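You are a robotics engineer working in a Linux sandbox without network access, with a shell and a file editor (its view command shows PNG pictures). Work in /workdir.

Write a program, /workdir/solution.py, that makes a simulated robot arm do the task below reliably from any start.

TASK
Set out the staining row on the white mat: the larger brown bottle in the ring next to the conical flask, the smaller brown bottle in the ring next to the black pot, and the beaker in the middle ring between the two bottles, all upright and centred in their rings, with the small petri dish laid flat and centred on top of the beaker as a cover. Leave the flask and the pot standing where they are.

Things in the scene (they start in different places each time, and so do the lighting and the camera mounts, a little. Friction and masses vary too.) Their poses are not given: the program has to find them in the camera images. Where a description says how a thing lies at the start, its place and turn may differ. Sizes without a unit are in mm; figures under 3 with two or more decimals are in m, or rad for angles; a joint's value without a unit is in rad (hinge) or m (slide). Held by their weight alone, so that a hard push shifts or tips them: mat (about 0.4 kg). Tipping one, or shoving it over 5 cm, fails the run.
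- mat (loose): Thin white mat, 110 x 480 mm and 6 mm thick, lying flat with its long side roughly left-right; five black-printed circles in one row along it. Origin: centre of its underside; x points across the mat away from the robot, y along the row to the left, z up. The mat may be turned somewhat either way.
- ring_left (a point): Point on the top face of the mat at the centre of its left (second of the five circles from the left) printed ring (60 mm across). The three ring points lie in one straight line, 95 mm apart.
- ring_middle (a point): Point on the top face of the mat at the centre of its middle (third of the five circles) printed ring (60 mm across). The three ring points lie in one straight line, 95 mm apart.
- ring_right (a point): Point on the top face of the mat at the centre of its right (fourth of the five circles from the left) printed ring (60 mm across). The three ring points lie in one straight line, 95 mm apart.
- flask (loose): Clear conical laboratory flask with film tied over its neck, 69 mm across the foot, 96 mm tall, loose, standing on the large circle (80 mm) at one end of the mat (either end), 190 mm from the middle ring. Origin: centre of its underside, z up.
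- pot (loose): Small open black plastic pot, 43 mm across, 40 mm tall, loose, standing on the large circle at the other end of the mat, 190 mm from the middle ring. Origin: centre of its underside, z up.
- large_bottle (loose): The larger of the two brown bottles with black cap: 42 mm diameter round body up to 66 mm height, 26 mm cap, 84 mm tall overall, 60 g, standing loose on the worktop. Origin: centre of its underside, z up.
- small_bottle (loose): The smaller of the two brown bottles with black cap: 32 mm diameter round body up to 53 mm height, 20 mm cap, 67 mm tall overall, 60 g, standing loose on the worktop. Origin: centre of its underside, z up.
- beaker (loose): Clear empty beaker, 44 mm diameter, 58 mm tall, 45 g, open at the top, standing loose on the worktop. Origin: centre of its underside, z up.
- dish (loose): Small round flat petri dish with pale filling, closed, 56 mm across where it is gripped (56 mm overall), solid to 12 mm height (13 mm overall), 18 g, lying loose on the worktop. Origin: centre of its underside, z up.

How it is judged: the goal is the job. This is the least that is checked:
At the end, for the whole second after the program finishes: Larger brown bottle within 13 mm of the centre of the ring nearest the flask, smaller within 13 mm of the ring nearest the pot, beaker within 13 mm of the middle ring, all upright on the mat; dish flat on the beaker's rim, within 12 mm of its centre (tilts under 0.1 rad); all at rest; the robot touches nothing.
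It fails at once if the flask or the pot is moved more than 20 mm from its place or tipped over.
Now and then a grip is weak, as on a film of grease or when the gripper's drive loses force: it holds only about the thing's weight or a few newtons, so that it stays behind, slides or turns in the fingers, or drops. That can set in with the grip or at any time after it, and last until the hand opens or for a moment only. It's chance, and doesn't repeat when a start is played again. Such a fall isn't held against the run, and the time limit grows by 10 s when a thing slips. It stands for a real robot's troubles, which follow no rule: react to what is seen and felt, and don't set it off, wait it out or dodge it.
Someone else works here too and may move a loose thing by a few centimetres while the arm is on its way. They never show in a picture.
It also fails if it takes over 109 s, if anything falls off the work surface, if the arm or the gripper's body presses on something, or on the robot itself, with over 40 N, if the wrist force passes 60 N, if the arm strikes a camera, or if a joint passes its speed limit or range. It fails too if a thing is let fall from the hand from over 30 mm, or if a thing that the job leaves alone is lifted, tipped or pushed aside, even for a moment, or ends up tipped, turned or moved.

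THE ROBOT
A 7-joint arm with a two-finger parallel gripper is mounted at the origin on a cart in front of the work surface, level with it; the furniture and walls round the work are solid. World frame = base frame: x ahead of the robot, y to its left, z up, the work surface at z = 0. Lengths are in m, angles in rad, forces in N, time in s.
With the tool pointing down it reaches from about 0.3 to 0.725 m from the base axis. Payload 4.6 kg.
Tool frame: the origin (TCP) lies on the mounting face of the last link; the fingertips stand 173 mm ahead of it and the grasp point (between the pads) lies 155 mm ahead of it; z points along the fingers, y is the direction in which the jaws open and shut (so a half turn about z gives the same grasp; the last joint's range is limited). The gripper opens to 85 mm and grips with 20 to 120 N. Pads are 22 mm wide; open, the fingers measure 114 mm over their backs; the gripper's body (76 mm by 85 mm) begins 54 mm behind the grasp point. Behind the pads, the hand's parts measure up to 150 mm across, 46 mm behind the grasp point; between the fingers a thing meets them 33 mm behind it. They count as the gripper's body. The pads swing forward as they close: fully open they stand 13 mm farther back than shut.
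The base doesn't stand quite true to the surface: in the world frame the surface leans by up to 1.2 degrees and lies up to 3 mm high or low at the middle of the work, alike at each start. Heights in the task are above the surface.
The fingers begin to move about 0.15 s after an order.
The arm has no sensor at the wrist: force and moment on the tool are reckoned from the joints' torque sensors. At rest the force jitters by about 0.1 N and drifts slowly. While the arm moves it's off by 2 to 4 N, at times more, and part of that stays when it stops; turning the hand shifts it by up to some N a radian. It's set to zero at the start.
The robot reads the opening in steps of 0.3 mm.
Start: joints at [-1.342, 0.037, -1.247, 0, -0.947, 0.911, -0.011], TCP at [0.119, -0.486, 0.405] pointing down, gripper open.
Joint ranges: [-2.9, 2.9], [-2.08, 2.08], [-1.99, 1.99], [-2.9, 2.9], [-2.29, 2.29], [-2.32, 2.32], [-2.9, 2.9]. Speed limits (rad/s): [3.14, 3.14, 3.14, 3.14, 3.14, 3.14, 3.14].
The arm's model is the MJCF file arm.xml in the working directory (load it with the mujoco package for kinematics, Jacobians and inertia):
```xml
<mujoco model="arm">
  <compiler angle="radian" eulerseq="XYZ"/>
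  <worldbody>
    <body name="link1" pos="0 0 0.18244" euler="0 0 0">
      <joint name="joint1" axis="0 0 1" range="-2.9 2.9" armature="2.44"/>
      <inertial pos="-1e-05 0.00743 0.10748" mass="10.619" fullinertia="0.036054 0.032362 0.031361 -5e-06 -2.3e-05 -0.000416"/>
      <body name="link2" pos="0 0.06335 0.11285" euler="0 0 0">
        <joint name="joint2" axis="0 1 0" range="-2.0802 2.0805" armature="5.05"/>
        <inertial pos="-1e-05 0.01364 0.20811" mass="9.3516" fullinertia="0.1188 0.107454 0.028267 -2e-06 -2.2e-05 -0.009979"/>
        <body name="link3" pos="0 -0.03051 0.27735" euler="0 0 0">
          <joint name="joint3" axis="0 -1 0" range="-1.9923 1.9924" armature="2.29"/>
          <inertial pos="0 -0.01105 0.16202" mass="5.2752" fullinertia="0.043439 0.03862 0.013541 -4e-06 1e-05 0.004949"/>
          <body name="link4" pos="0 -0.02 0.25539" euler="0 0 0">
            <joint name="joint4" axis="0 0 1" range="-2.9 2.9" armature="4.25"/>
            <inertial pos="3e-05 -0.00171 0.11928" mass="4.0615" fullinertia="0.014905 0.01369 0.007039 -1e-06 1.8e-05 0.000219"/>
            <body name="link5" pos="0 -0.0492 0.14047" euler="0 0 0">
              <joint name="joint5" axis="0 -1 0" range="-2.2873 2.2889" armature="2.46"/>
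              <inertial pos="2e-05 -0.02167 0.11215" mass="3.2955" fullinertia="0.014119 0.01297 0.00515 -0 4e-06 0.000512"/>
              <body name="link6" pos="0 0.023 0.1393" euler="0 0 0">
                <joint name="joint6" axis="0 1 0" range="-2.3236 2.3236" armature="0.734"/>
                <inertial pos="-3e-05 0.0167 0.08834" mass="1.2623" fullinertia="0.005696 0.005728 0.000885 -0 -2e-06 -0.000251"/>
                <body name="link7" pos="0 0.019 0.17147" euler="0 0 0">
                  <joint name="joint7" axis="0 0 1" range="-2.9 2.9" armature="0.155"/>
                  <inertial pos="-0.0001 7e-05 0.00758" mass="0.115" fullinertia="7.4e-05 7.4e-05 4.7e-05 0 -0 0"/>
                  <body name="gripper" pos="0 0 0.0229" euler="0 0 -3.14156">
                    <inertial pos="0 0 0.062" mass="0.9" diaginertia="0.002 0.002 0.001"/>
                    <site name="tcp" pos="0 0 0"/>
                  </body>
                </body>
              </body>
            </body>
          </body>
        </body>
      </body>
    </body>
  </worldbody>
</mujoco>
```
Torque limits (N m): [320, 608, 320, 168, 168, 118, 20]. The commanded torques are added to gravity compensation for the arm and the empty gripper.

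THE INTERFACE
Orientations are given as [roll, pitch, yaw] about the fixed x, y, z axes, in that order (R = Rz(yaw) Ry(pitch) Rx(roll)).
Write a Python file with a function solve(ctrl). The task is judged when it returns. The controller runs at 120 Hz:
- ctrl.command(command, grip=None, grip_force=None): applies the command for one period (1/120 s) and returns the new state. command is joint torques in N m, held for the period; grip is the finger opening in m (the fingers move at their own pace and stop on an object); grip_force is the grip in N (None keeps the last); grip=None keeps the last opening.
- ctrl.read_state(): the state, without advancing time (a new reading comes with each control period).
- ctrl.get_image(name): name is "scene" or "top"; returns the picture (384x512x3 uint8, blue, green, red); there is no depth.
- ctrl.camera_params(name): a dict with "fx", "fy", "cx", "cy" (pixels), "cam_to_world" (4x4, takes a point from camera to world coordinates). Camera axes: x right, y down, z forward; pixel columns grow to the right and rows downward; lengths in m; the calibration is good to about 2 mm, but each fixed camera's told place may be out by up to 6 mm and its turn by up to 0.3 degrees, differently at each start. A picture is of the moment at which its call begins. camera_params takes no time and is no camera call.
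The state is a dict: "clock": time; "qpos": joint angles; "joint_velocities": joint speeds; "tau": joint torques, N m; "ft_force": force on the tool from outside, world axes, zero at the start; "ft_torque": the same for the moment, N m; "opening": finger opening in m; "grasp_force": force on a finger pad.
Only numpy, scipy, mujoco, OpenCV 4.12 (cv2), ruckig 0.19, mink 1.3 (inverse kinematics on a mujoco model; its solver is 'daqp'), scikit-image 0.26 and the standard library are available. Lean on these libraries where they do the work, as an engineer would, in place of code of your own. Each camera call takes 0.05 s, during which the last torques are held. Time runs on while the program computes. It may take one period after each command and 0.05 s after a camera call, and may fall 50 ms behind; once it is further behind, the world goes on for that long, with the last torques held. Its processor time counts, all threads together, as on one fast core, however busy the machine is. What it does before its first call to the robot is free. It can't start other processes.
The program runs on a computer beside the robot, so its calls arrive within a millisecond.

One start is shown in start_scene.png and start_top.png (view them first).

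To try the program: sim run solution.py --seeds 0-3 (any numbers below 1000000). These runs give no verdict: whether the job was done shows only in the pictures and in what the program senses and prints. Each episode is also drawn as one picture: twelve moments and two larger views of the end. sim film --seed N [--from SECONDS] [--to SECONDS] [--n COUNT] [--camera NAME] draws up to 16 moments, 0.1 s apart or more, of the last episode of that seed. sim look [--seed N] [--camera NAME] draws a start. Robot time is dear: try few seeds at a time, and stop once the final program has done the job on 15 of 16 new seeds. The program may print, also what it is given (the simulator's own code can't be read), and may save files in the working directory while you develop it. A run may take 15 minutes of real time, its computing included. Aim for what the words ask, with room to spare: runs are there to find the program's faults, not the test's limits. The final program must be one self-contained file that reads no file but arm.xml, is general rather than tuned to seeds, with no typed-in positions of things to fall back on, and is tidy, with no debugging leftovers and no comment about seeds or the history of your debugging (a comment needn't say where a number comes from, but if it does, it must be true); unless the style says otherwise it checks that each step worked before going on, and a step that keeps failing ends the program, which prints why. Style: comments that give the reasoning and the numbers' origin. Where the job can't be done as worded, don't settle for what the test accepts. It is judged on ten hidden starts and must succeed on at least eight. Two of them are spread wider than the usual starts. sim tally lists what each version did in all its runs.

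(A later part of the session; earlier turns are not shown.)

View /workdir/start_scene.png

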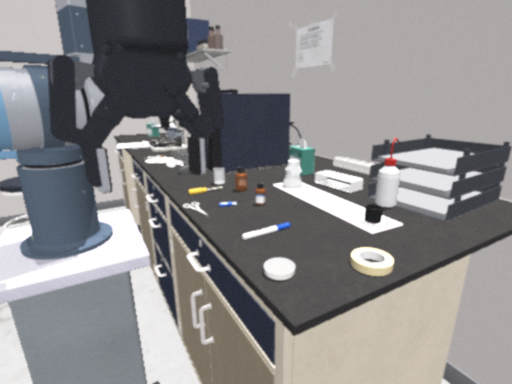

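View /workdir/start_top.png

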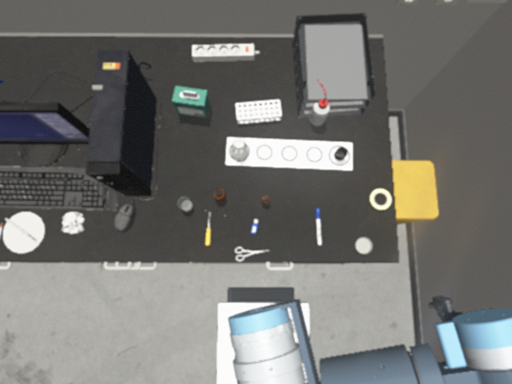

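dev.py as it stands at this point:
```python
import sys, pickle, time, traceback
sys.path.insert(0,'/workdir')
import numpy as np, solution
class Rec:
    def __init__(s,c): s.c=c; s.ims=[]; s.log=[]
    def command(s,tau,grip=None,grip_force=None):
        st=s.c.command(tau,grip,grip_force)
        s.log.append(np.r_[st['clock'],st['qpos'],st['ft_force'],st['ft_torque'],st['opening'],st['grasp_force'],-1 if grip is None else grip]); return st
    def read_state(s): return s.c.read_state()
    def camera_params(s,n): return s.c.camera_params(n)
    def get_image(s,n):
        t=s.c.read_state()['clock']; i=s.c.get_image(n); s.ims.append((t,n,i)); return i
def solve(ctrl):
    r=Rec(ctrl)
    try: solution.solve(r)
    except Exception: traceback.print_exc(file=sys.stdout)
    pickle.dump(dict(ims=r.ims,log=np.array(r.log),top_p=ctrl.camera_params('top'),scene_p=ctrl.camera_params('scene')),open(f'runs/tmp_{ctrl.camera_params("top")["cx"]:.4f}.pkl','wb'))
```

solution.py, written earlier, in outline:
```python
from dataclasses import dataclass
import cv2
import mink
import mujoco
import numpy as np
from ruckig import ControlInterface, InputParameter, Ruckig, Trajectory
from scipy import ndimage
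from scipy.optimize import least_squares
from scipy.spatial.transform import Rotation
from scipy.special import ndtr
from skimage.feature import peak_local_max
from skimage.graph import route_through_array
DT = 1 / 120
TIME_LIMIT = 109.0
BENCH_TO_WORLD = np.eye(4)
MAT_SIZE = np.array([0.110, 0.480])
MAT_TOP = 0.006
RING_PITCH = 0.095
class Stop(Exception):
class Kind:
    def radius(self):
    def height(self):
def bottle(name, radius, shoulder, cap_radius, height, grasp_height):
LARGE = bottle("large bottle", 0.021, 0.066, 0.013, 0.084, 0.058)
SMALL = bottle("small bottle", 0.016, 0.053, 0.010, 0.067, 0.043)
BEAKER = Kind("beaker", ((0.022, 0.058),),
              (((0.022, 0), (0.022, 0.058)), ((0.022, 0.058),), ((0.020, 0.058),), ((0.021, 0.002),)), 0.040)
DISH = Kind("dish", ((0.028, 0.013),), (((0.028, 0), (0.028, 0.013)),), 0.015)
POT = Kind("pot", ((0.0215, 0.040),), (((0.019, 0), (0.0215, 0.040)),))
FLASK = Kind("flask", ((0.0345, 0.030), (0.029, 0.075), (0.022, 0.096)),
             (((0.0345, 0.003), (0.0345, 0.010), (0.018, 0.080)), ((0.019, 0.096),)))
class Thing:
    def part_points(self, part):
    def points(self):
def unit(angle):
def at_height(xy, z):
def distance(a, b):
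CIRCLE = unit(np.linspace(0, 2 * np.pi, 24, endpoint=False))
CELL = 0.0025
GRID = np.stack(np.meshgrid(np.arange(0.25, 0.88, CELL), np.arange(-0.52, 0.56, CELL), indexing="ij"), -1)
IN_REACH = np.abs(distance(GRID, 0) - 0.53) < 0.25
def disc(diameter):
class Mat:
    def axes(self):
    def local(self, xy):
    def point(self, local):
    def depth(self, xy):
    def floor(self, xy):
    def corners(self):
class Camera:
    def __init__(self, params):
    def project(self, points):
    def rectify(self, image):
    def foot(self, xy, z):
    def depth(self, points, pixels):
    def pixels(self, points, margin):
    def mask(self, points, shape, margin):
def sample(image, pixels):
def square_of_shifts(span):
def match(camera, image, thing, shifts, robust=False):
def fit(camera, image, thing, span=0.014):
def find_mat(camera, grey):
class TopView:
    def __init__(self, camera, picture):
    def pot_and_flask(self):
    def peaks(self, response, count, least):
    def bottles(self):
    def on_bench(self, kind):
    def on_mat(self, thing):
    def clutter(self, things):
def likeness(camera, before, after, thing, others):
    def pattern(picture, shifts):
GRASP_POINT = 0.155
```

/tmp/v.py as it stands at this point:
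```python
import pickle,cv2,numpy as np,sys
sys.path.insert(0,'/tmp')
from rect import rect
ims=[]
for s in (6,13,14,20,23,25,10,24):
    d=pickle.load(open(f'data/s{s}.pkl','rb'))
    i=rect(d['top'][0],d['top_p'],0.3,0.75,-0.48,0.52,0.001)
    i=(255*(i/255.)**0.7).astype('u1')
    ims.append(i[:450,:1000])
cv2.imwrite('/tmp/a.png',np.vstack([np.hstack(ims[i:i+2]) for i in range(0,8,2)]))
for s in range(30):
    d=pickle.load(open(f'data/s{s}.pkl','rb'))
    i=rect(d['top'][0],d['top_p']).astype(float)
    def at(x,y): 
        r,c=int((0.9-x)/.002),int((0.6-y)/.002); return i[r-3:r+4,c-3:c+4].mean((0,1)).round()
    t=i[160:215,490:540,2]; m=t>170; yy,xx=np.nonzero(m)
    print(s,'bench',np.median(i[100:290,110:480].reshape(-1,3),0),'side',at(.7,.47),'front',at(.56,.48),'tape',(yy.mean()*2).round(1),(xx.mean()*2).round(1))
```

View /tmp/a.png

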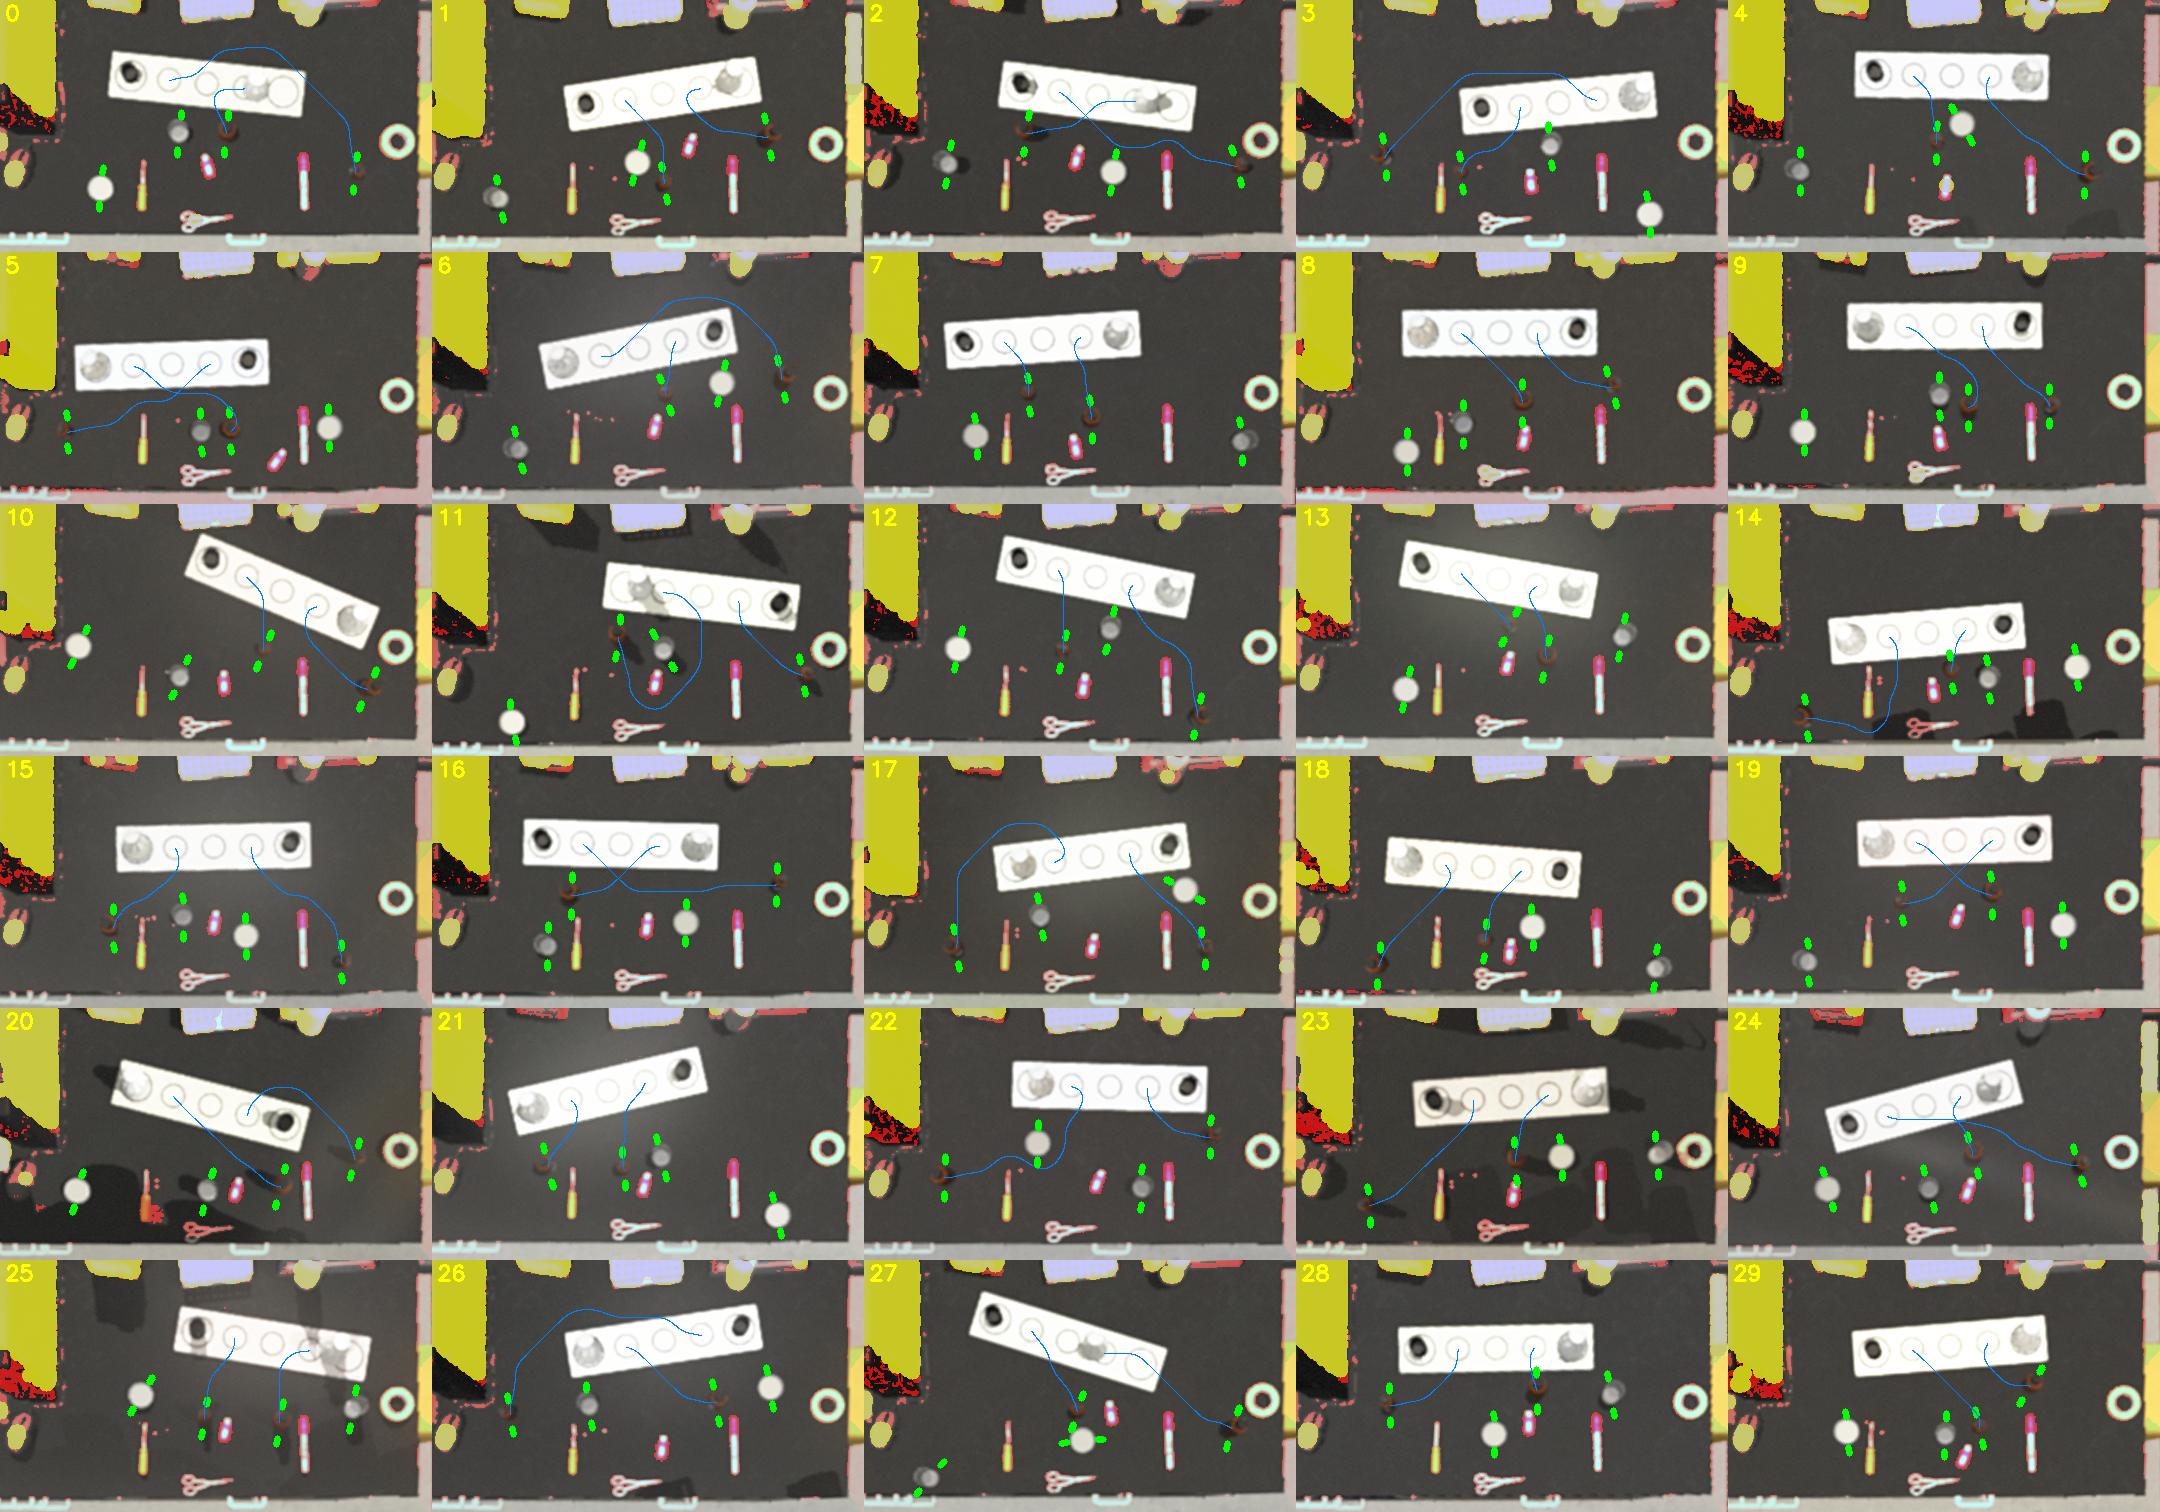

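```bash
cd /workdir; cat > go.sh <<'E'
#!/bin/bash
# usage: go.sh tag seed...
tag=$1; shift
for s in "$@"; do sim run dev.py --seeds $s > runs/${tag}_$s.txt 2>&1; mv runs/tmp_*.pkl runs/${tag}_$s.pkl; cat runs/${tag}_$s.txt; done
E
chmod +x go.sh; time ./go.sh a 4 23
```

```text
seed 4: ran (82.48 s, 1.14 s of it while the program computed)
  peaks (forces smoothed over 0.04 s; joint_speed as a share of its limit): {'wrist_N': 23.04, 'joint_speed': 0.8}
  printed:
      0.3 s  sees pot [690.6 187.7] 0.92; flask [ 684.1 -188.5] 0.66; large bottle [ 442.  -334.3] 0.92; small bottle [520.9  37. ] 0.93; beaker [450.  377.5] 0.98; dish [567.2 -25.8] 0.98
      2.5 s  small bottle: likeness 0.99 shift 0.0 yaw -1.59 room 0.166
      4.6 s  held 31.0 force 38.3
      4.6 s  route 0.18 room 0.061 place yaw -3.16
     10.1 s  set down True 0.1
     12.9 s  sees pot [690.6 187.7] 0.92; flask [ 684.1 -188.5] 0.66; large bottle [ 442.  -334.3] 0.92; small bottle [693.1  89. ] 0.88; beaker [450.  377.5] 0.98; dish [567.2 -25.8] 0.98
     12.9 s  small bottle miss [ 4.4 -5.4]
     12.9 s  bias [ 4.007309   -9.37046249]
     15.0 s  small bottle: likeness 0.89 shift 0.0 yaw -3.16 room 0.070
     17.1 s  held 30.7 force 38.5
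     17.1 s  route 0.01 room 0.061 place yaw -3.16
     19.1 s  set down True 0.1
     22.0 s  sees pot [690.6 187.7] 0.92; flask [ 684.1 -188.5] 0.66; large bottle [ 442.  -334.3] 0.92; small bottle [689.3  93.8] 0.86; beaker [450.  377.5] 0.98; dish [567.2 -25.8] 0.98
     22.0 s  small bottle miss [ 0.6 -0.6]
     22.0 s  bias [ 4.2958854  -9.66454967]
     23.4 s  large bottle: likeness 0.87 shift 0.0 yaw -3.16 room 0.183
     25.5 s  held 39.0 force 36.7
     25.5 s  route 0.37 room 0.038 place yaw -3.16
     30.0 s  set down True 0.3
     32.7 s  sees pot [690.6 187.7] 0.92; flask [ 684.1 -188.5] 0.66; large bottle [660.6  89.8] 0.76; small bottle [ 673.4 -100.1] 0.93; beaker [450.  377.5] 0.98; dish [567.2 -26. ] 0.98
     32.7 s  large bottle miss [-25.  185.3]
     32.7 s  bias [ 3.07136673 -8.42063494]
     34.6 s  large bottle: likeness 0.91 shift 0.0 yaw -3.16 room 0.163
     36.1 s  bump
     38.5 s  sees pot [690.6 187.7] 0.92; flask [ 684.1 -188.5] 0.66; large bottle [660.6  89.8] 0.75; small bottle [ 674.1 -100.8] 0.93; beaker [450.  377.5] 0.98; dish [567.2 -25.8] 0.98
     38.5 s  large bottle miss [-25.  185.4]
     40.4 s  large bottle: likeness 0.91 shift 0.0 yaw -3.16 room 0.164
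     41.9 s  bump
     44.2 s  sees pot [690.6 187.7] 0.92; flask [ 684.1 -188.5] 0.66; large bottle [660.6  89.5] 0.78; small bottle [ 673.7 -100.8] 0.94; beaker [450.  377.5] 0.98; dish [567.2 -25.8] 0.98
     44.2 s  large bottle miss [-25. 185.]
     46.5 s  beaker: likeness 0.98 shift 0.0 yaw -3.16 room 0.235
     48.4 s  held 43.0 force 38.4
     48.4 s  route 0.50 room 0.022 place yaw -3.16
     49.2 s  slip 0.043788 1.733298683175235 [ 0.45010163  0.3745281   0.068      -3.15767696]
     50.2 s  set down True 3.3
     53.3 s  sees pot [690.6 187.7] 0.92; flask [ 684.1 -188.5] 0.66; large bottle [661.3  89.5] 0.75; small bottle [ 673.4 -100.1] 0.94; beaker [442.2 374.7] 0.98; dish [567.2 -26. ] 0.98
     53.3 s  beaker miss [-245.   375.2]
     55.6 s  beaker: likeness 0.99 shift 0.0 yaw -3.16 room 0.239
     57.5 s  held 42.7 force 38.4
     57.5 s  route 0.50 room 0.023 place yaw -3.16
     62.9 s  set down True 0.1
     65.7 s  sees pot [690.6 187.7] 0.92; flask [ 684.1 -188.5] 0.66; large bottle [660.6  89.5] 0.76; small bottle [ 673.5 -100.1] 0.93; beaker [677.2  -2.9] 0.66; dish [567.2 -25.8] 0.98
     65.7 s  beaker miss [-10.   -2.3]
     67.8 s  dish: likeness 0.99 shift 0.0 yaw -3.68 room 0.033
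     68.5 s  touch 12.1
     70.8 s  sees pot [690.6 187.7] 0.92; flask [ 684.1 -188.5] 0.66; large bottle [660.6  89.8] 0.75; small bottle [ 674.1 -100.8] 0.94; beaker [677.2  -2.9] 0.67; dish [567.5 -26. ] 0.98
     70.8 s  dish miss [-109.7  -23.1]
     72.9 s  dish: likeness 0.99 shift 0.0 yaw -3.68 room 0.033
     73.6 s  touch 12.1
     76.0 s  sees pot [690.6 187.7] 0.92; flask [ 684.1 -188.5] 0.66; large bottle [660.6  89.8] 0.76; small bottle [ 673.7 -100.8] 0.93; beaker [677.2  -2.9] 0.66; dish [567.7 -26. ] 0.98
     76.0 s  dish miss [-109.5  -23.1]
     78.1 s  dish: likeness 0.99 shift 0.0 yaw -3.68 room 0.033
     78.8 s  touch 12.1
     81.2 s  sees pot [690.6 187.7] 0.92; flask [ 684.1 -188.5] 0.66; large bottle [660.6  89.5] 0.76; small bottle [ 673.4 -100.1] 0.93; beaker [677.2  -2.9] 0.66; dish [568. -26.] 0.98
     81.2 s  dish miss [-109.2  -23.1]
seed 4 drawn, picture: /workdir/pics/film_33_4.png
1 run
seed 23: ran (46.18 s, 0.77 s of it while the program computed)
  peaks (forces smoothed over 0.04 s; joint_speed as a share of its limit): {'wrist_N': 20.78, 'joint_speed': 0.68}; upsets: ['large_bottle was moved 27 mm at 1.6 s']
  printed:
      0.6 s  sees pot [640.7 209.2] 0.89; flask [ 667.4 -161.2] 0.34; large bottle [495.    9.7] 0.87; small bottle [384.  375.8] 0.92; beaker [ 510.5 -344. ] 0.96; dish [ 505.5 -104.7] 0.96
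      3.3 s  small bottle: likeness 0.99 shift 0.0 yaw -1.50 room 0.247
      5.4 s  held 31.0 force 38.4
      5.4 s  route 0.39 room 0.056 place yaw -3.07
     11.5 s  set down True -0.0
     14.3 s  sees pot [640.7 209.2] 0.89; flask [ 667.4 -161.2] 0.34; large bottle [516.   26.5] 0.85; small bottle [649.7 114.7] 0.80; beaker [ 510.5 -344. ] 0.96; dish [ 505.3 -104.7] 0.96
     14.3 s  small bottle miss [ 2.5 -1.4]
     14.3 s  bias [ 2.46293737 -3.50494515]
     16.1 s  large bottle: likeness 0.97 shift 0.0 yaw -3.07 room 0.092
     18.2 s  held 40.9 force 37.8
     18.2 s  route 0.18 room 0.037 place yaw -3.07
     21.5 s  set down True 0.1
     24.1 s  sees pot [640.7 209.2] 0.89; flask [ 667.4 -161.2] 0.34; large bottle [659.1 -74.6] 0.80; small bottle [649.7 114.4] 0.81; beaker [ 510.5 -344. ] 0.96; dish [ 505.3 -104.7] 0.96
     24.1 s  large bottle miss [-1.9 -1.2]
     24.1 s  bias [ 1.36597638 -2.56965735]
     25.7 s  beaker: likeness 0.99 shift 0.0 yaw -3.07 room 0.150
     27.6 s  held 42.7 force 39.0
     27.6 s  route 0.43 room 0.023 place yaw -3.07
     32.5 s  set down True 0.1
     35.2 s  sees pot [640.7 209.2] 0.89; flask [ 667.4 -161.2] 0.34; large bottle [660.  -74.6] 0.81; small bottle [651.1 115.1] 0.80; beaker [647.8  25.4] 0.29; dish [ 505.3 -104.7] 0.96
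     35.2 s  beaker miss [-6.3  4. ]
     37.1 s  dish: likeness 1.00 shift 0.0 yaw -3.07 room 0.064
     38.5 s  touch 0.1
     39.2 s  held 53.1 force 41.8
     39.2 s  route 0.20 room 0.037 place yaw -3.07
     42.2 s  set down True 1.0
     44.9 s  sees pot [640.7 209.2] 0.89; flask [ 667.4 -161.2] 0.34; large bottle [660.  -74.6] 0.80; small bottle [649.7 114.4] 0.81; beaker [643.5  31.4] 0.42; dish [659.8  35.1] 0.06
     44.9 s  dish miss [16.3  3.7]
seed 23 drawn, picture: /workdir/pics/film_34_23.png
1 run

real	4m19.360s
user	0m0.086s
sys	0m0.040s
```

View /workdir/pics/film_33_4.png

```bash
cd /workdir; cat > /tmp/show.py <<'E'
import sys,pickle; sys.path.insert(0,'/workdir')
from solution import *
rows=[]
for f,idx in [a.split(':') for a in sys.argv[1:]]:
    d=pickle.load(open(f'runs/{f}.pkl','rb')); cam=Camera(d['top_p']); sc=Camera(d['scene_p'])
    tops=[i for i,x in enumerate(d['ims']) if x[1]=='top']
    for k in map(int,idx.split(',')):
        t,_,im=d['ims'][tops[k]]; s=d['ims'][tops[k]+1][2]
        m=TopView(cam,im).mat
        c=cam.project(np.r_[m.centre,0.02]).astype(int); c2=sc.project(np.r_[m.centre,0.03]).astype(int)
        a=cv2.resize(im[c[1]-28:c[1]+28,c[0]-72:c[0]+72],None,fx=7,fy=7,interpolation=cv2.INTER_CUBIC)
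        b=cv2.resize(s[c2[1]-28:c2[1]+28,c2[0]-60:c2[0]+60],None,fx=7,fy=7,interpolation=cv2.INTER_CUBIC)
        cv2.putText(a,f'{f} {t:.1f}',(5,20),0,.7,(0,255,255),2); rows.append(np.hstack([a,b]))
cv2.imwrite('/tmp/a.png',np.vstack(rows))
E
python3 /tmp/show.py a_4:3,-1 a_23:-2,-1
cat > /tmp/tr.py <<'E'
import sys,pickle,numpy as np,mujoco
m=mujoco.MjModel.from_xml_path('/workdir/arm.xml'); D=mujoco.MjData(m)
L=pickle.load(open(f'/workdir/runs/{sys.argv[1]}.pkl','rb'))['log']
np.set_printoptions(precision=1,suppress=True,linewidth=200)
for r in L[(L[:,0]>=float(sys.argv[2]))&(L[:,0]<=float(sys.argv[3]))][::int(sys.argv[4])]:
    D.qpos[:]=r[1:8]; mujoco.mj_kinematics(m,D); p=D.site_xpos[0]+.155*D.site_xmat[0][2::3]
    print('%.3f'%r[0],p*1000,r[8:11],r[11:14]*100,'open %.1f f %.1f cmd %.0f'%(r[14]*1000,r[15],r[16]*1000))
E
python3 /tmp/tr.py a_4 47.7 50.8 4; python3 /tmp/tr.py a_4 24.9 26 6
```

View /tmp/a.png

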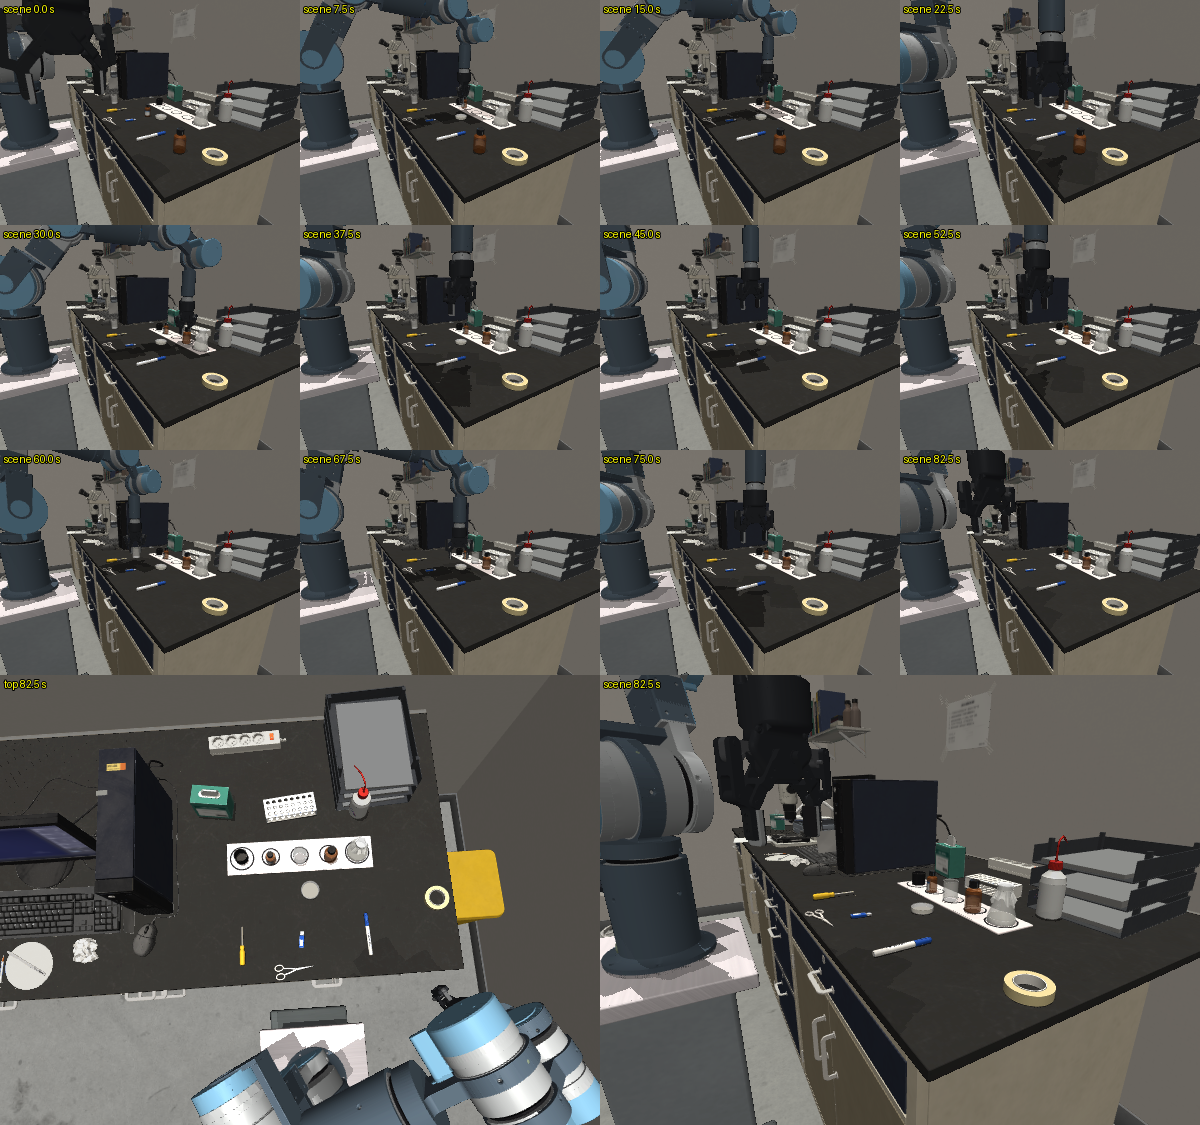

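```text
47.700 [446.4 385.5  46.2] [ 0.4  1.3 -0. ] [19.2 -5.3 -6.5] open 80.1 f 0.0 cmd 80
47.733 [446.4 385.5  44.9] [0.3 1.5 0.7] [26.  -0.5 -6.1] open 80.1 f 0.0 cmd 80
47.767 [446.4 385.5  43.7] [0.7 0.4 0.4] [10.1 -7.1 -4.8] open 80.1 f 0.0 cmd 80
47.800 [446.4 385.5  42.9] [1.2 1.  0.1] [ 17.6 -15.6  -8.5] open 80.1 f 0.0 cmd 80
47.833 [446.4 385.5  42.5] [1.3 1.3 0.2] [ 20.5 -17.9 -11.4] open 80.1 f 0.0 cmd 80
47.867 [446.5 385.5  42.5] [1.2 1.3 0.6] [ 22.9 -15.2  -9.4] open 80.1 f 0.0 cmd 80
47.900 [446.5 385.5  42.5] [1.1 1.2 0.6] [ 21.1 -14.4 -10. ] open 80.1 f 0.0 cmd 0
47.933 [446.5 385.5  42.5] [1.2 1.3 0.7] [ 22.1 -15.6  -9.9] open 80.1 f 0.0 cmd 0
47.967 [446.5 385.5  42.5] [1.3 1.3 0.7] [ 23.1 -17.1 -10.3] open 80.1 f 0.0 cmd 0
48.000 [446.4 385.5  42.5] [1.3 1.3 0.7] [ 22.7 -17.2 -10.8] open 80.1 f 0.0 cmd 0
48.033 [446.5 385.5  42.5] [1.3 1.4 0.6] [ 23.4 -16.6 -10.6] open 80.1 f 0.0 cmd 0
48.067 [446.5 385.5  42.4] [1.3 1.4 0.3] [ 23.1 -18.5 -11.7] open 76.6 f 0.0 cmd 0
48.100 [446.5 385.5  42.4] [1.3 1.3 0.5] [ 22.1 -17.3  -9.7] open 72.1 f 0.0 cmd 0
48.133 [446.5 385.5  42.4] [1.2 1.3 0.4] [ 20.5 -15.6  -9.8] open 67.6 f 0.0 cmd 0
48.167 [446.5 385.5  42.5] [1.2 1.2 0.3] [ 21.2 -15.7 -10.3] open 62.7 f 0.0 cmd 0
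48.200 [446.5 385.5  42.4] [1.3 1.1 1. ] [ 18.7 -26.1  -8.3] open 57.9 f 0.4 cmd 0
48.233 [446.5 385.5  42.4] [1.1 1.3 0.4] [ 20.6 -15.4  -9.6] open 52.9 f 0.0 cmd 0
48.267 [446.5 385.5  42.4] [1.2 1.4 0.6] [ 22.5 -16.   -8.8] open 47.8 f 0.0 cmd 0
48.300 [446.5 385.5  42.5] [-4.3 -0.3 32.1] [-24.6  63.1 -10.3] open 43.3 f 39.6 cmd 0
48.333 [446.6 385.6  42.6] [-1.1  0.3 19.1] [-11.2  14.9 -13. ] open 43.0 f 38.5 cmd 0
48.367 [446.6 385.6  42.6] [-1.3  0.2 18.2] [-10.9  20.3 -13.2] open 43.0 f 38.4 cmd 0
48.400 [446.6 385.6  42.6] [-1.2  0.1 17.9] [-12.7  21.  -13.7] open 43.0 f 38.4 cmd 0
48.433 [446.6 385.6  42.6] [-1.2  0.2 18. ] [-12.3  20.8 -13. ] open 43.0 f 38.4 cmd 0
48.467 [446.6 385.6  42.6] [-1.1  0.2 18. ] [-12.8  20.3 -12.7] open 43.0 f 38.4 cmd 0
48.500 [446.6 385.6  42.6] [-1.   0.2 14.4] [ -6.6  16.5 -13.8] open 43.0 f 38.4 cmd 0
48.533 [446.6 385.6  42.8] [ 1.2  1.4 -0.9] [ 21.3 -18.6 -10.5] open 43.0 f 40.6 cmd 0
48.567 [446.8 385.7  43.4] [ 0.9  1.3 -1.2] [ 21.5 -11.1  -8.4] open 43.0 f 40.6 cmd 0
48.600 [447.  385.9  45. ] [ 1.2  1.3 -1.3] [ 17.8 -17.2  -8.9] open 43.0 f 40.6 cmd 0
48.633 [447.  385.9  47.5] [ 1.2  0.9 -1.5] [ 11.  -18.   -7.9] open 43.0 f 40.6 cmd 0
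48.667 [446.9 385.8  50.6] [ 1.1  1.7 -1.9] [ 19.  -19.6 -10.8] open 43.0 f 40.6 cmd 0
48.700 [446.8 385.8  54.2] [ 1.1  1.8 -2.3] [ 19.8 -21.9 -12.4] open 43.0 f 40.6 cmd 0
48.733 [446.7 385.7  57.8] [ 1.5  2.3 -1.9] [ 28.9 -25.7 -14.6] open 43.0 f 40.6 cmd 0
48.767 [446.6 385.6  61.3] [ 1.   1.8 -1.6] [ 20.6 -18.7 -10.4] open 43.0 f 40.6 cmd 0
48.800 [446.5 385.5  64.4] [ 0.8  2.2 -1. ] [ 26.9 -15.5 -10.5] open 43.0 f 40.6 cmd 0
48.833 [446.4 385.4  66.8] [ 1.1  1.  -0.7] [ 11.4 -19.   -8.6] open 43.0 f 40.6 cmd 0
48.867 [446.3 385.3  68.6] [ 1.3  0.8 -1. ] [  7.  -22.3  -8.4] open 43.0 f 40.6 cmd 0
48.900 [446.2 385.3  69.7] [ 1.2  1.2 -0.9] [ 13.9 -20.1 -10. ] open 43.0 f 40.6 cmd 0
48.933 [446.2 385.2  70.2] [ 1.5  1.3 -0.8] [ 15.6 -23.  -10.8] open 43.0 f 40.6 cmd 0
48.967 [446.2 385.2  70.4] [ 1.4  1.2 -0.9] [ 14.1 -21.2 -10.5] open 43.0 f 40.6 cmd 0
49.000 [446.1 385.2  70.4] [ 1.4  1.1 -1.1] [ 12.5 -20.5  -9.8] open 43.0 f 40.6 cmd 0
49.033 [446.2 385.2  70.5] [ 1.3  1.3 -1.2] [ 15.6 -19.   -9.1] open 43.0 f 40.6 cmd 0
49.067 [446.2 385.   70.7] [ 0.6  1.4 -0.8] [17.8 -8.1 -6.4] open 43.0 f 40.6 cmd 0
49.100 [446.4 384.4  71. ] [ 0.9  2.5 -0.6] [ 30.8 -12.4  -8.3] open 43.3 f 32.1 cmd 0
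49.133 [446.2 383.   71.1] [ 1.3  2.7 -0.4] [ 34.8 -19.2 -12.1] open 43.8 f 9.8 cmd 0
49.167 [446.1 382.1  71.2] [ 2.7  2.6 -0.2] [ 31.4 -33.6 -12.8] open 43.8 f 1.7 cmd 0
49.200 [446.  382.   71.1] [ 1.7  1.4 -0.7] [ 23.1 -26.5 -13.9] open 42.5 f 41.9 cmd 0
49.233 [445.9 381.8  70.8] [1.8 2.1 0. ] [ 32.7 -25.6 -13.8] open 42.5 f 41.9 cmd 0
49.267 [445.7 381.7  70.1] [1.  2.2 0.2] [ 35.2 -14.1 -12.9] open 42.5 f 41.9 cmd 0
49.300 [445.6 381.6  69.2] [1.7 2.  0.4] [ 34.4 -23.3 -15. ] open 42.5 f 41.9 cmd 0
49.333 [445.7 381.6  68.1] [1.8 1.7 0. ] [ 29.2 -24.6 -14.5] open 42.5 f 41.9 cmd 0
49.367 [445.8 381.7  67. ] [2.  1.7 1.3] [ 34.9 -24.6 -15.6] open 42.5 f 41.9 cmd 0
49.400 [445.9 381.8  65.9] [1.9 1.2 1.8] [ 29.9 -21.  -13.1] open 42.5 f 41.9 cmd 0
49.433 [446.  382.   64.9] [1.9 0.8 1.9] [ 23.1 -20.2 -11.7] open 42.5 f 41.9 cmd 0
49.467 [446.1 382.   63.8] [1.7 0.8 1.8] [ 23.1 -16.7 -10.5] open 42.5 f 41.9 cmd 0
49.500 [446.2 382.1  62.7] [2.  1.2 0.8] [ 24.9 -26.4 -13.5] open 42.5 f 41.9 cmd 0
49.533 [446.3 382.2  61.7] [2.5 0.9 0.6] [ 20.3 -31.4 -15.3] open 42.5 f 41.9 cmd 0
49.567 [446.3 382.2  60.6] [2.7 1.  0.9] [ 24.5 -34.9 -16.9] open 42.5 f 41.9 cmd 0
49.600 [446.4 382.3  59.6] [2.7 1.5 0.5] [ 28.  -36.5 -17.5] open 42.5 f 41.9 cmd 0
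49.633 [446.4 382.3  58.6] [2.1 1.4 0.8] [ 29.  -26.7 -14.4] open 42.5 f 41.9 cmd 0
49.667 [446.4 382.3  57.6] [1.8 1.2 0.8] [ 24.1 -21.6 -11.7] open 42.5 f 41.9 cmd 0
49.700 [446.5 382.3  56.5] [1.7 1.2 1.2] [ 27.2 -19.  -12.1] open 42.5 f 41.9 cmd 0
49.733 [446.5 382.3  55.5] [1.6 1.1 1.3] [ 26.3 -17.8 -11.4] open 42.5 f 41.9 cmd 0
49.767 [446.5 382.4  54.5] [1.3 1.1 1.4] [ 24.2 -14.4 -10.5] open 42.5 f 41.9 cmd 0
49.800 [446.5 382.4  53.5] [1.5 1.  1. ] [ 21.6 -15.6 -10. ] open 42.5 f 41.9 cmd 0
49.833 [446.5 382.4  52.6] [0.8 0.9 1.1] [21.8 -6.6 -7.1] open 42.5 f 41.9 cmd 0
49.867 [446.5 382.4  51.6] [0.7 0.9 1. ] [21.  -5.1 -6.4] open 42.5 f 41.9 cmd 0
49.900 [446.5 382.4  50.5] [1.  1.4 1.1] [ 27.3 -10.1  -9. ] open 42.5 f 41.9 cmd 0
49.933 [446.5 382.4  49.5] [0.9 0.8 0.8] [ 18.  -10.   -8.4] open 42.5 f 41.9 cmd 0
49.967 [446.6 382.4  48.6] [1.  0.8 1. ] [19.2 -9.2 -6.9] open 42.5 f 41.9 cmd 0
50.000 [446.6 382.4  47.6] [1.  1.1 0.8] [ 23.4 -10.6  -8.6] open 42.5 f 41.9 cmd 0
50.033 [446.6 382.4  46.8] [0.9 1.  0.5] [21.4 -7.5 -7.9] open 42.5 f 41.9 cmd 0
50.067 [446.6 382.4  46.5] [0.6 0.6 0.4] [15.7 -6.  -4.5] open 42.5 f 41.9 cmd 0
50.100 [446.6 382.4  46.4] [0.8 0.6 0.8] [15.1 -7.8 -5.8] open 42.5 f 41.9 cmd 0
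50.133 [446.6 382.4  46.4] [0.8 0.6 0.8] [13.9 -7.9 -5.1] open 42.5 f 41.9 cmd 0
50.167 [446.6 382.4  46.3] [0.8 0.7 1. ] [16.5 -7.  -6. ] open 42.5 f 41.9 cmd 0
50.200 [446.6 382.4  45.9] [-0.4  1.1  5.3] [22.2  5.9 -4.3] open 42.5 f 42.5 cmd 0
50.233 [446.7 382.5  45.8] [-1.   0.7  8.6] [ 4.9 16.5 -5.1] open 42.5 f 42.6 cmd 0
50.267 [446.7 382.5  45.8] [-0.8  0.7  9. ] [ 5.6 12.6 -4.3] open 42.5 f 42.7 cmd 0
50.300 [446.7 382.5  45.8] [-0.8  0.7  9.1] [ 5.2  9.9 -4.2] open 42.5 f 42.7 cmd 0
50.333 [446.7 382.5  45.8] [-0.8  0.8  9.1] [ 5.1 10.  -4.2] open 42.5 f 42.7 cmd 66
50.367 [446.7 382.5  45.8] [-0.8  0.8  9.1] [ 5.5 10.5 -4.5] open 42.5 f 42.7 cmd 66
50.400 [446.7 382.5  45.8] [-0.8  0.8  9. ] [ 4.5  8.8 -4.4] open 42.5 f 42.7 cmd 66
50.433 [446.6 382.5  45.8] [-0.3  0.6  8.7] [ 3.1 -1.4 -5.1] open 42.5 f 42.6 cmd 66
50.467 [446.6 382.5  45.8] [0.8 0.9 1.5] [ 13.1 -10.3  -3.9] open 43.0 f 18.7 cmd 66
50.500 [446.6 382.5  45.8] [0.7 0.8 1.1] [11.8 -4.6 -3.8] open 47.3 f 0.0 cmd 66
50.533 [446.6 382.6  45.8] [0.5 0.7 1.1] [12.  -4.3 -3.3] open 52.1 f 0.0 cmd 66
50.567 [446.6 382.5  45.8] [0.4 0.6 0.7] [12.5 -3.3 -3.6] open 56.9 f 0.0 cmd 66
50.600 [446.6 382.5  45.8] [0.3 0.6 0.5] [12.3 -2.2 -3.9] open 61.7 f 0.0 cmd 66
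50.633 [446.6 382.5  45.8] [0.4 0.6 0.5] [11.6 -3.9 -4.4] open 65.4 f 0.0 cmd 66
50.667 [446.6 382.6  45.9] [ 0.3  0.4 -0.8] [ 9.5 -4.4 -3.7] open 65.9 f 0.0 cmd 66
50.700 [446.8 382.8  47.2] [ 0.5  0.7 -1.9] [ 8.9 -7.6 -4. ] open 65.9 f 0.0 cmd 66
50.733 [447.  382.9  50.4] [-0.   0.4 -3.9] [-2.5 -3.3 -0.8] open 65.9 f 0.0 cmd 66
50.767 [447.  382.9  56.1] [ 1.5  0.7 -3.8] [  0.8 -27.1  -9.7] open 65.9 f 0.0 cmd 66
50.800 [446.9 382.8  63.9] [ 0.7  1.  -3. ] [  7.1 -15.   -6.5] open 65.9 f 0.0 cmd 66
24.900 [ 437.  -325.3   53.7] [0.8 1.4 0.1] [ 21.3 -11.   -8.8] open 78.0 f 0.0 cmd 78
24.950 [ 437.  -325.3   53.6] [0.6 1.3 0.4] [20.3 -8.3 -7.5] open 78.0 f 0.0 cmd 78
25.000 [ 437.  -325.3   53.5] [0.5 1.3 0.6] [21.2 -5.8 -5.8] open 78.0 f 0.0 cmd 0
25.050 [ 437.  -325.2   53.5] [0.7 1.3 0.4] [20.9 -7.4 -7.8] open 78.0 f 0.0 cmd 0
25.100 [ 437.  -325.2   53.5] [0.6 1.3 0.5] [21.6 -7.4 -7.6] open 78.0 f 0.0 cmd 0
25.150 [ 437.  -325.2   53.5] [0.7 1.4 0.3] [ 21.5 -10.   -6.9] open 73.4 f 0.0 cmd 0
25.200 [ 437.1 -325.2   53.5] [1.  1.  0.6] [ 18.7 -10.7  -7.2] open 66.5 f 0.0 cmd 0
25.250 [ 437.1 -325.2   53.5] [0.8 1.1 0.6] [ 20.6 -11.8  -5.9] open 59.3 f 0.1 cmd 0
25.300 [ 437.1 -325.2   53.5] [0.6 1.3 0.6] [21.8 -8.8 -5.3] open 51.8 f 0.1 cmd 0
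25.350 [ 437.1 -325.2   53.5] [0.6 1.3 0.6] [20.2 -8.7 -6.5] open 44.3 f 0.1 cmd 0
25.400 [ 437.2 -325.3   53.7] [-3.6  3.3 21.3] [ 39.3  71.  -10.5] open 39.0 f 37.0 cmd 0
25.450 [ 437.2 -325.3   53.7] [-3.8  3.1 23.1] [ 37.6  70.3 -11.2] open 39.0 f 36.7 cmd 0
25.500 [ 437.2 -325.3   53.7] [-3.7  3.1 23.1] [ 37.   70.9 -11.3] open 39.0 f 36.7 cmd 0
25.550 [ 437.2 -325.3   53.7] [-3.7  3.1 23.2] [ 37.   70.9 -10.9] open 39.0 f 36.7 cmd 0
25.600 [ 437.2 -325.3   53.8] [-1.5  2.   8.8] [24.9 31.  -8.9] open 38.7 f 38.2 cmd 0
25.650 [ 437.5 -325.5   54.5] [ 1.1  1.7 -1.8] [ 26.3 -15.2 -10.5] open 38.7 f 39.2 cmd 0
25.700 [ 437.6 -325.6   57.2] [ 1.9  1.7 -1.9] [ 24.9 -27.1 -14.8] open 38.7 f 39.2 cmd 0
25.750 [ 437.6 -325.6   61.7] [ 1.4  0.3 -1.3] [  5.4 -21.2  -7.8] open 38.7 f 39.3 cmd 0
25.800 [ 437.5 -325.5   67.1] [ 0.7  1.1 -1. ] [ 14.6 -11.5  -7. ] open 38.7 f 39.3 cmd 0
25.850 [ 437.3 -325.3   72.3] [ 2.2  1.4 -0.3] [ 22.4 -32.7 -15.2] open 38.7 f 39.3 cmd 0
25.900 [ 437.2 -325.3   76.8] [0.9 1.2 0.2] [ 19.3 -11.6  -7.8] open 38.7 f 39.3 cmd 0
25.950 [ 437.1 -325.2   79.7] [ 0.8  2.4 -0.6] [ 33.5 -13.4 -11.5] open 38.7 f 39.3 cmd 0
26.000 [ 437.1 -325.1   81.1] [ 0.8  2.5 -1. ] [ 34.1 -14.7 -12.1] open 38.7 f 39.3 cmd 0
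```

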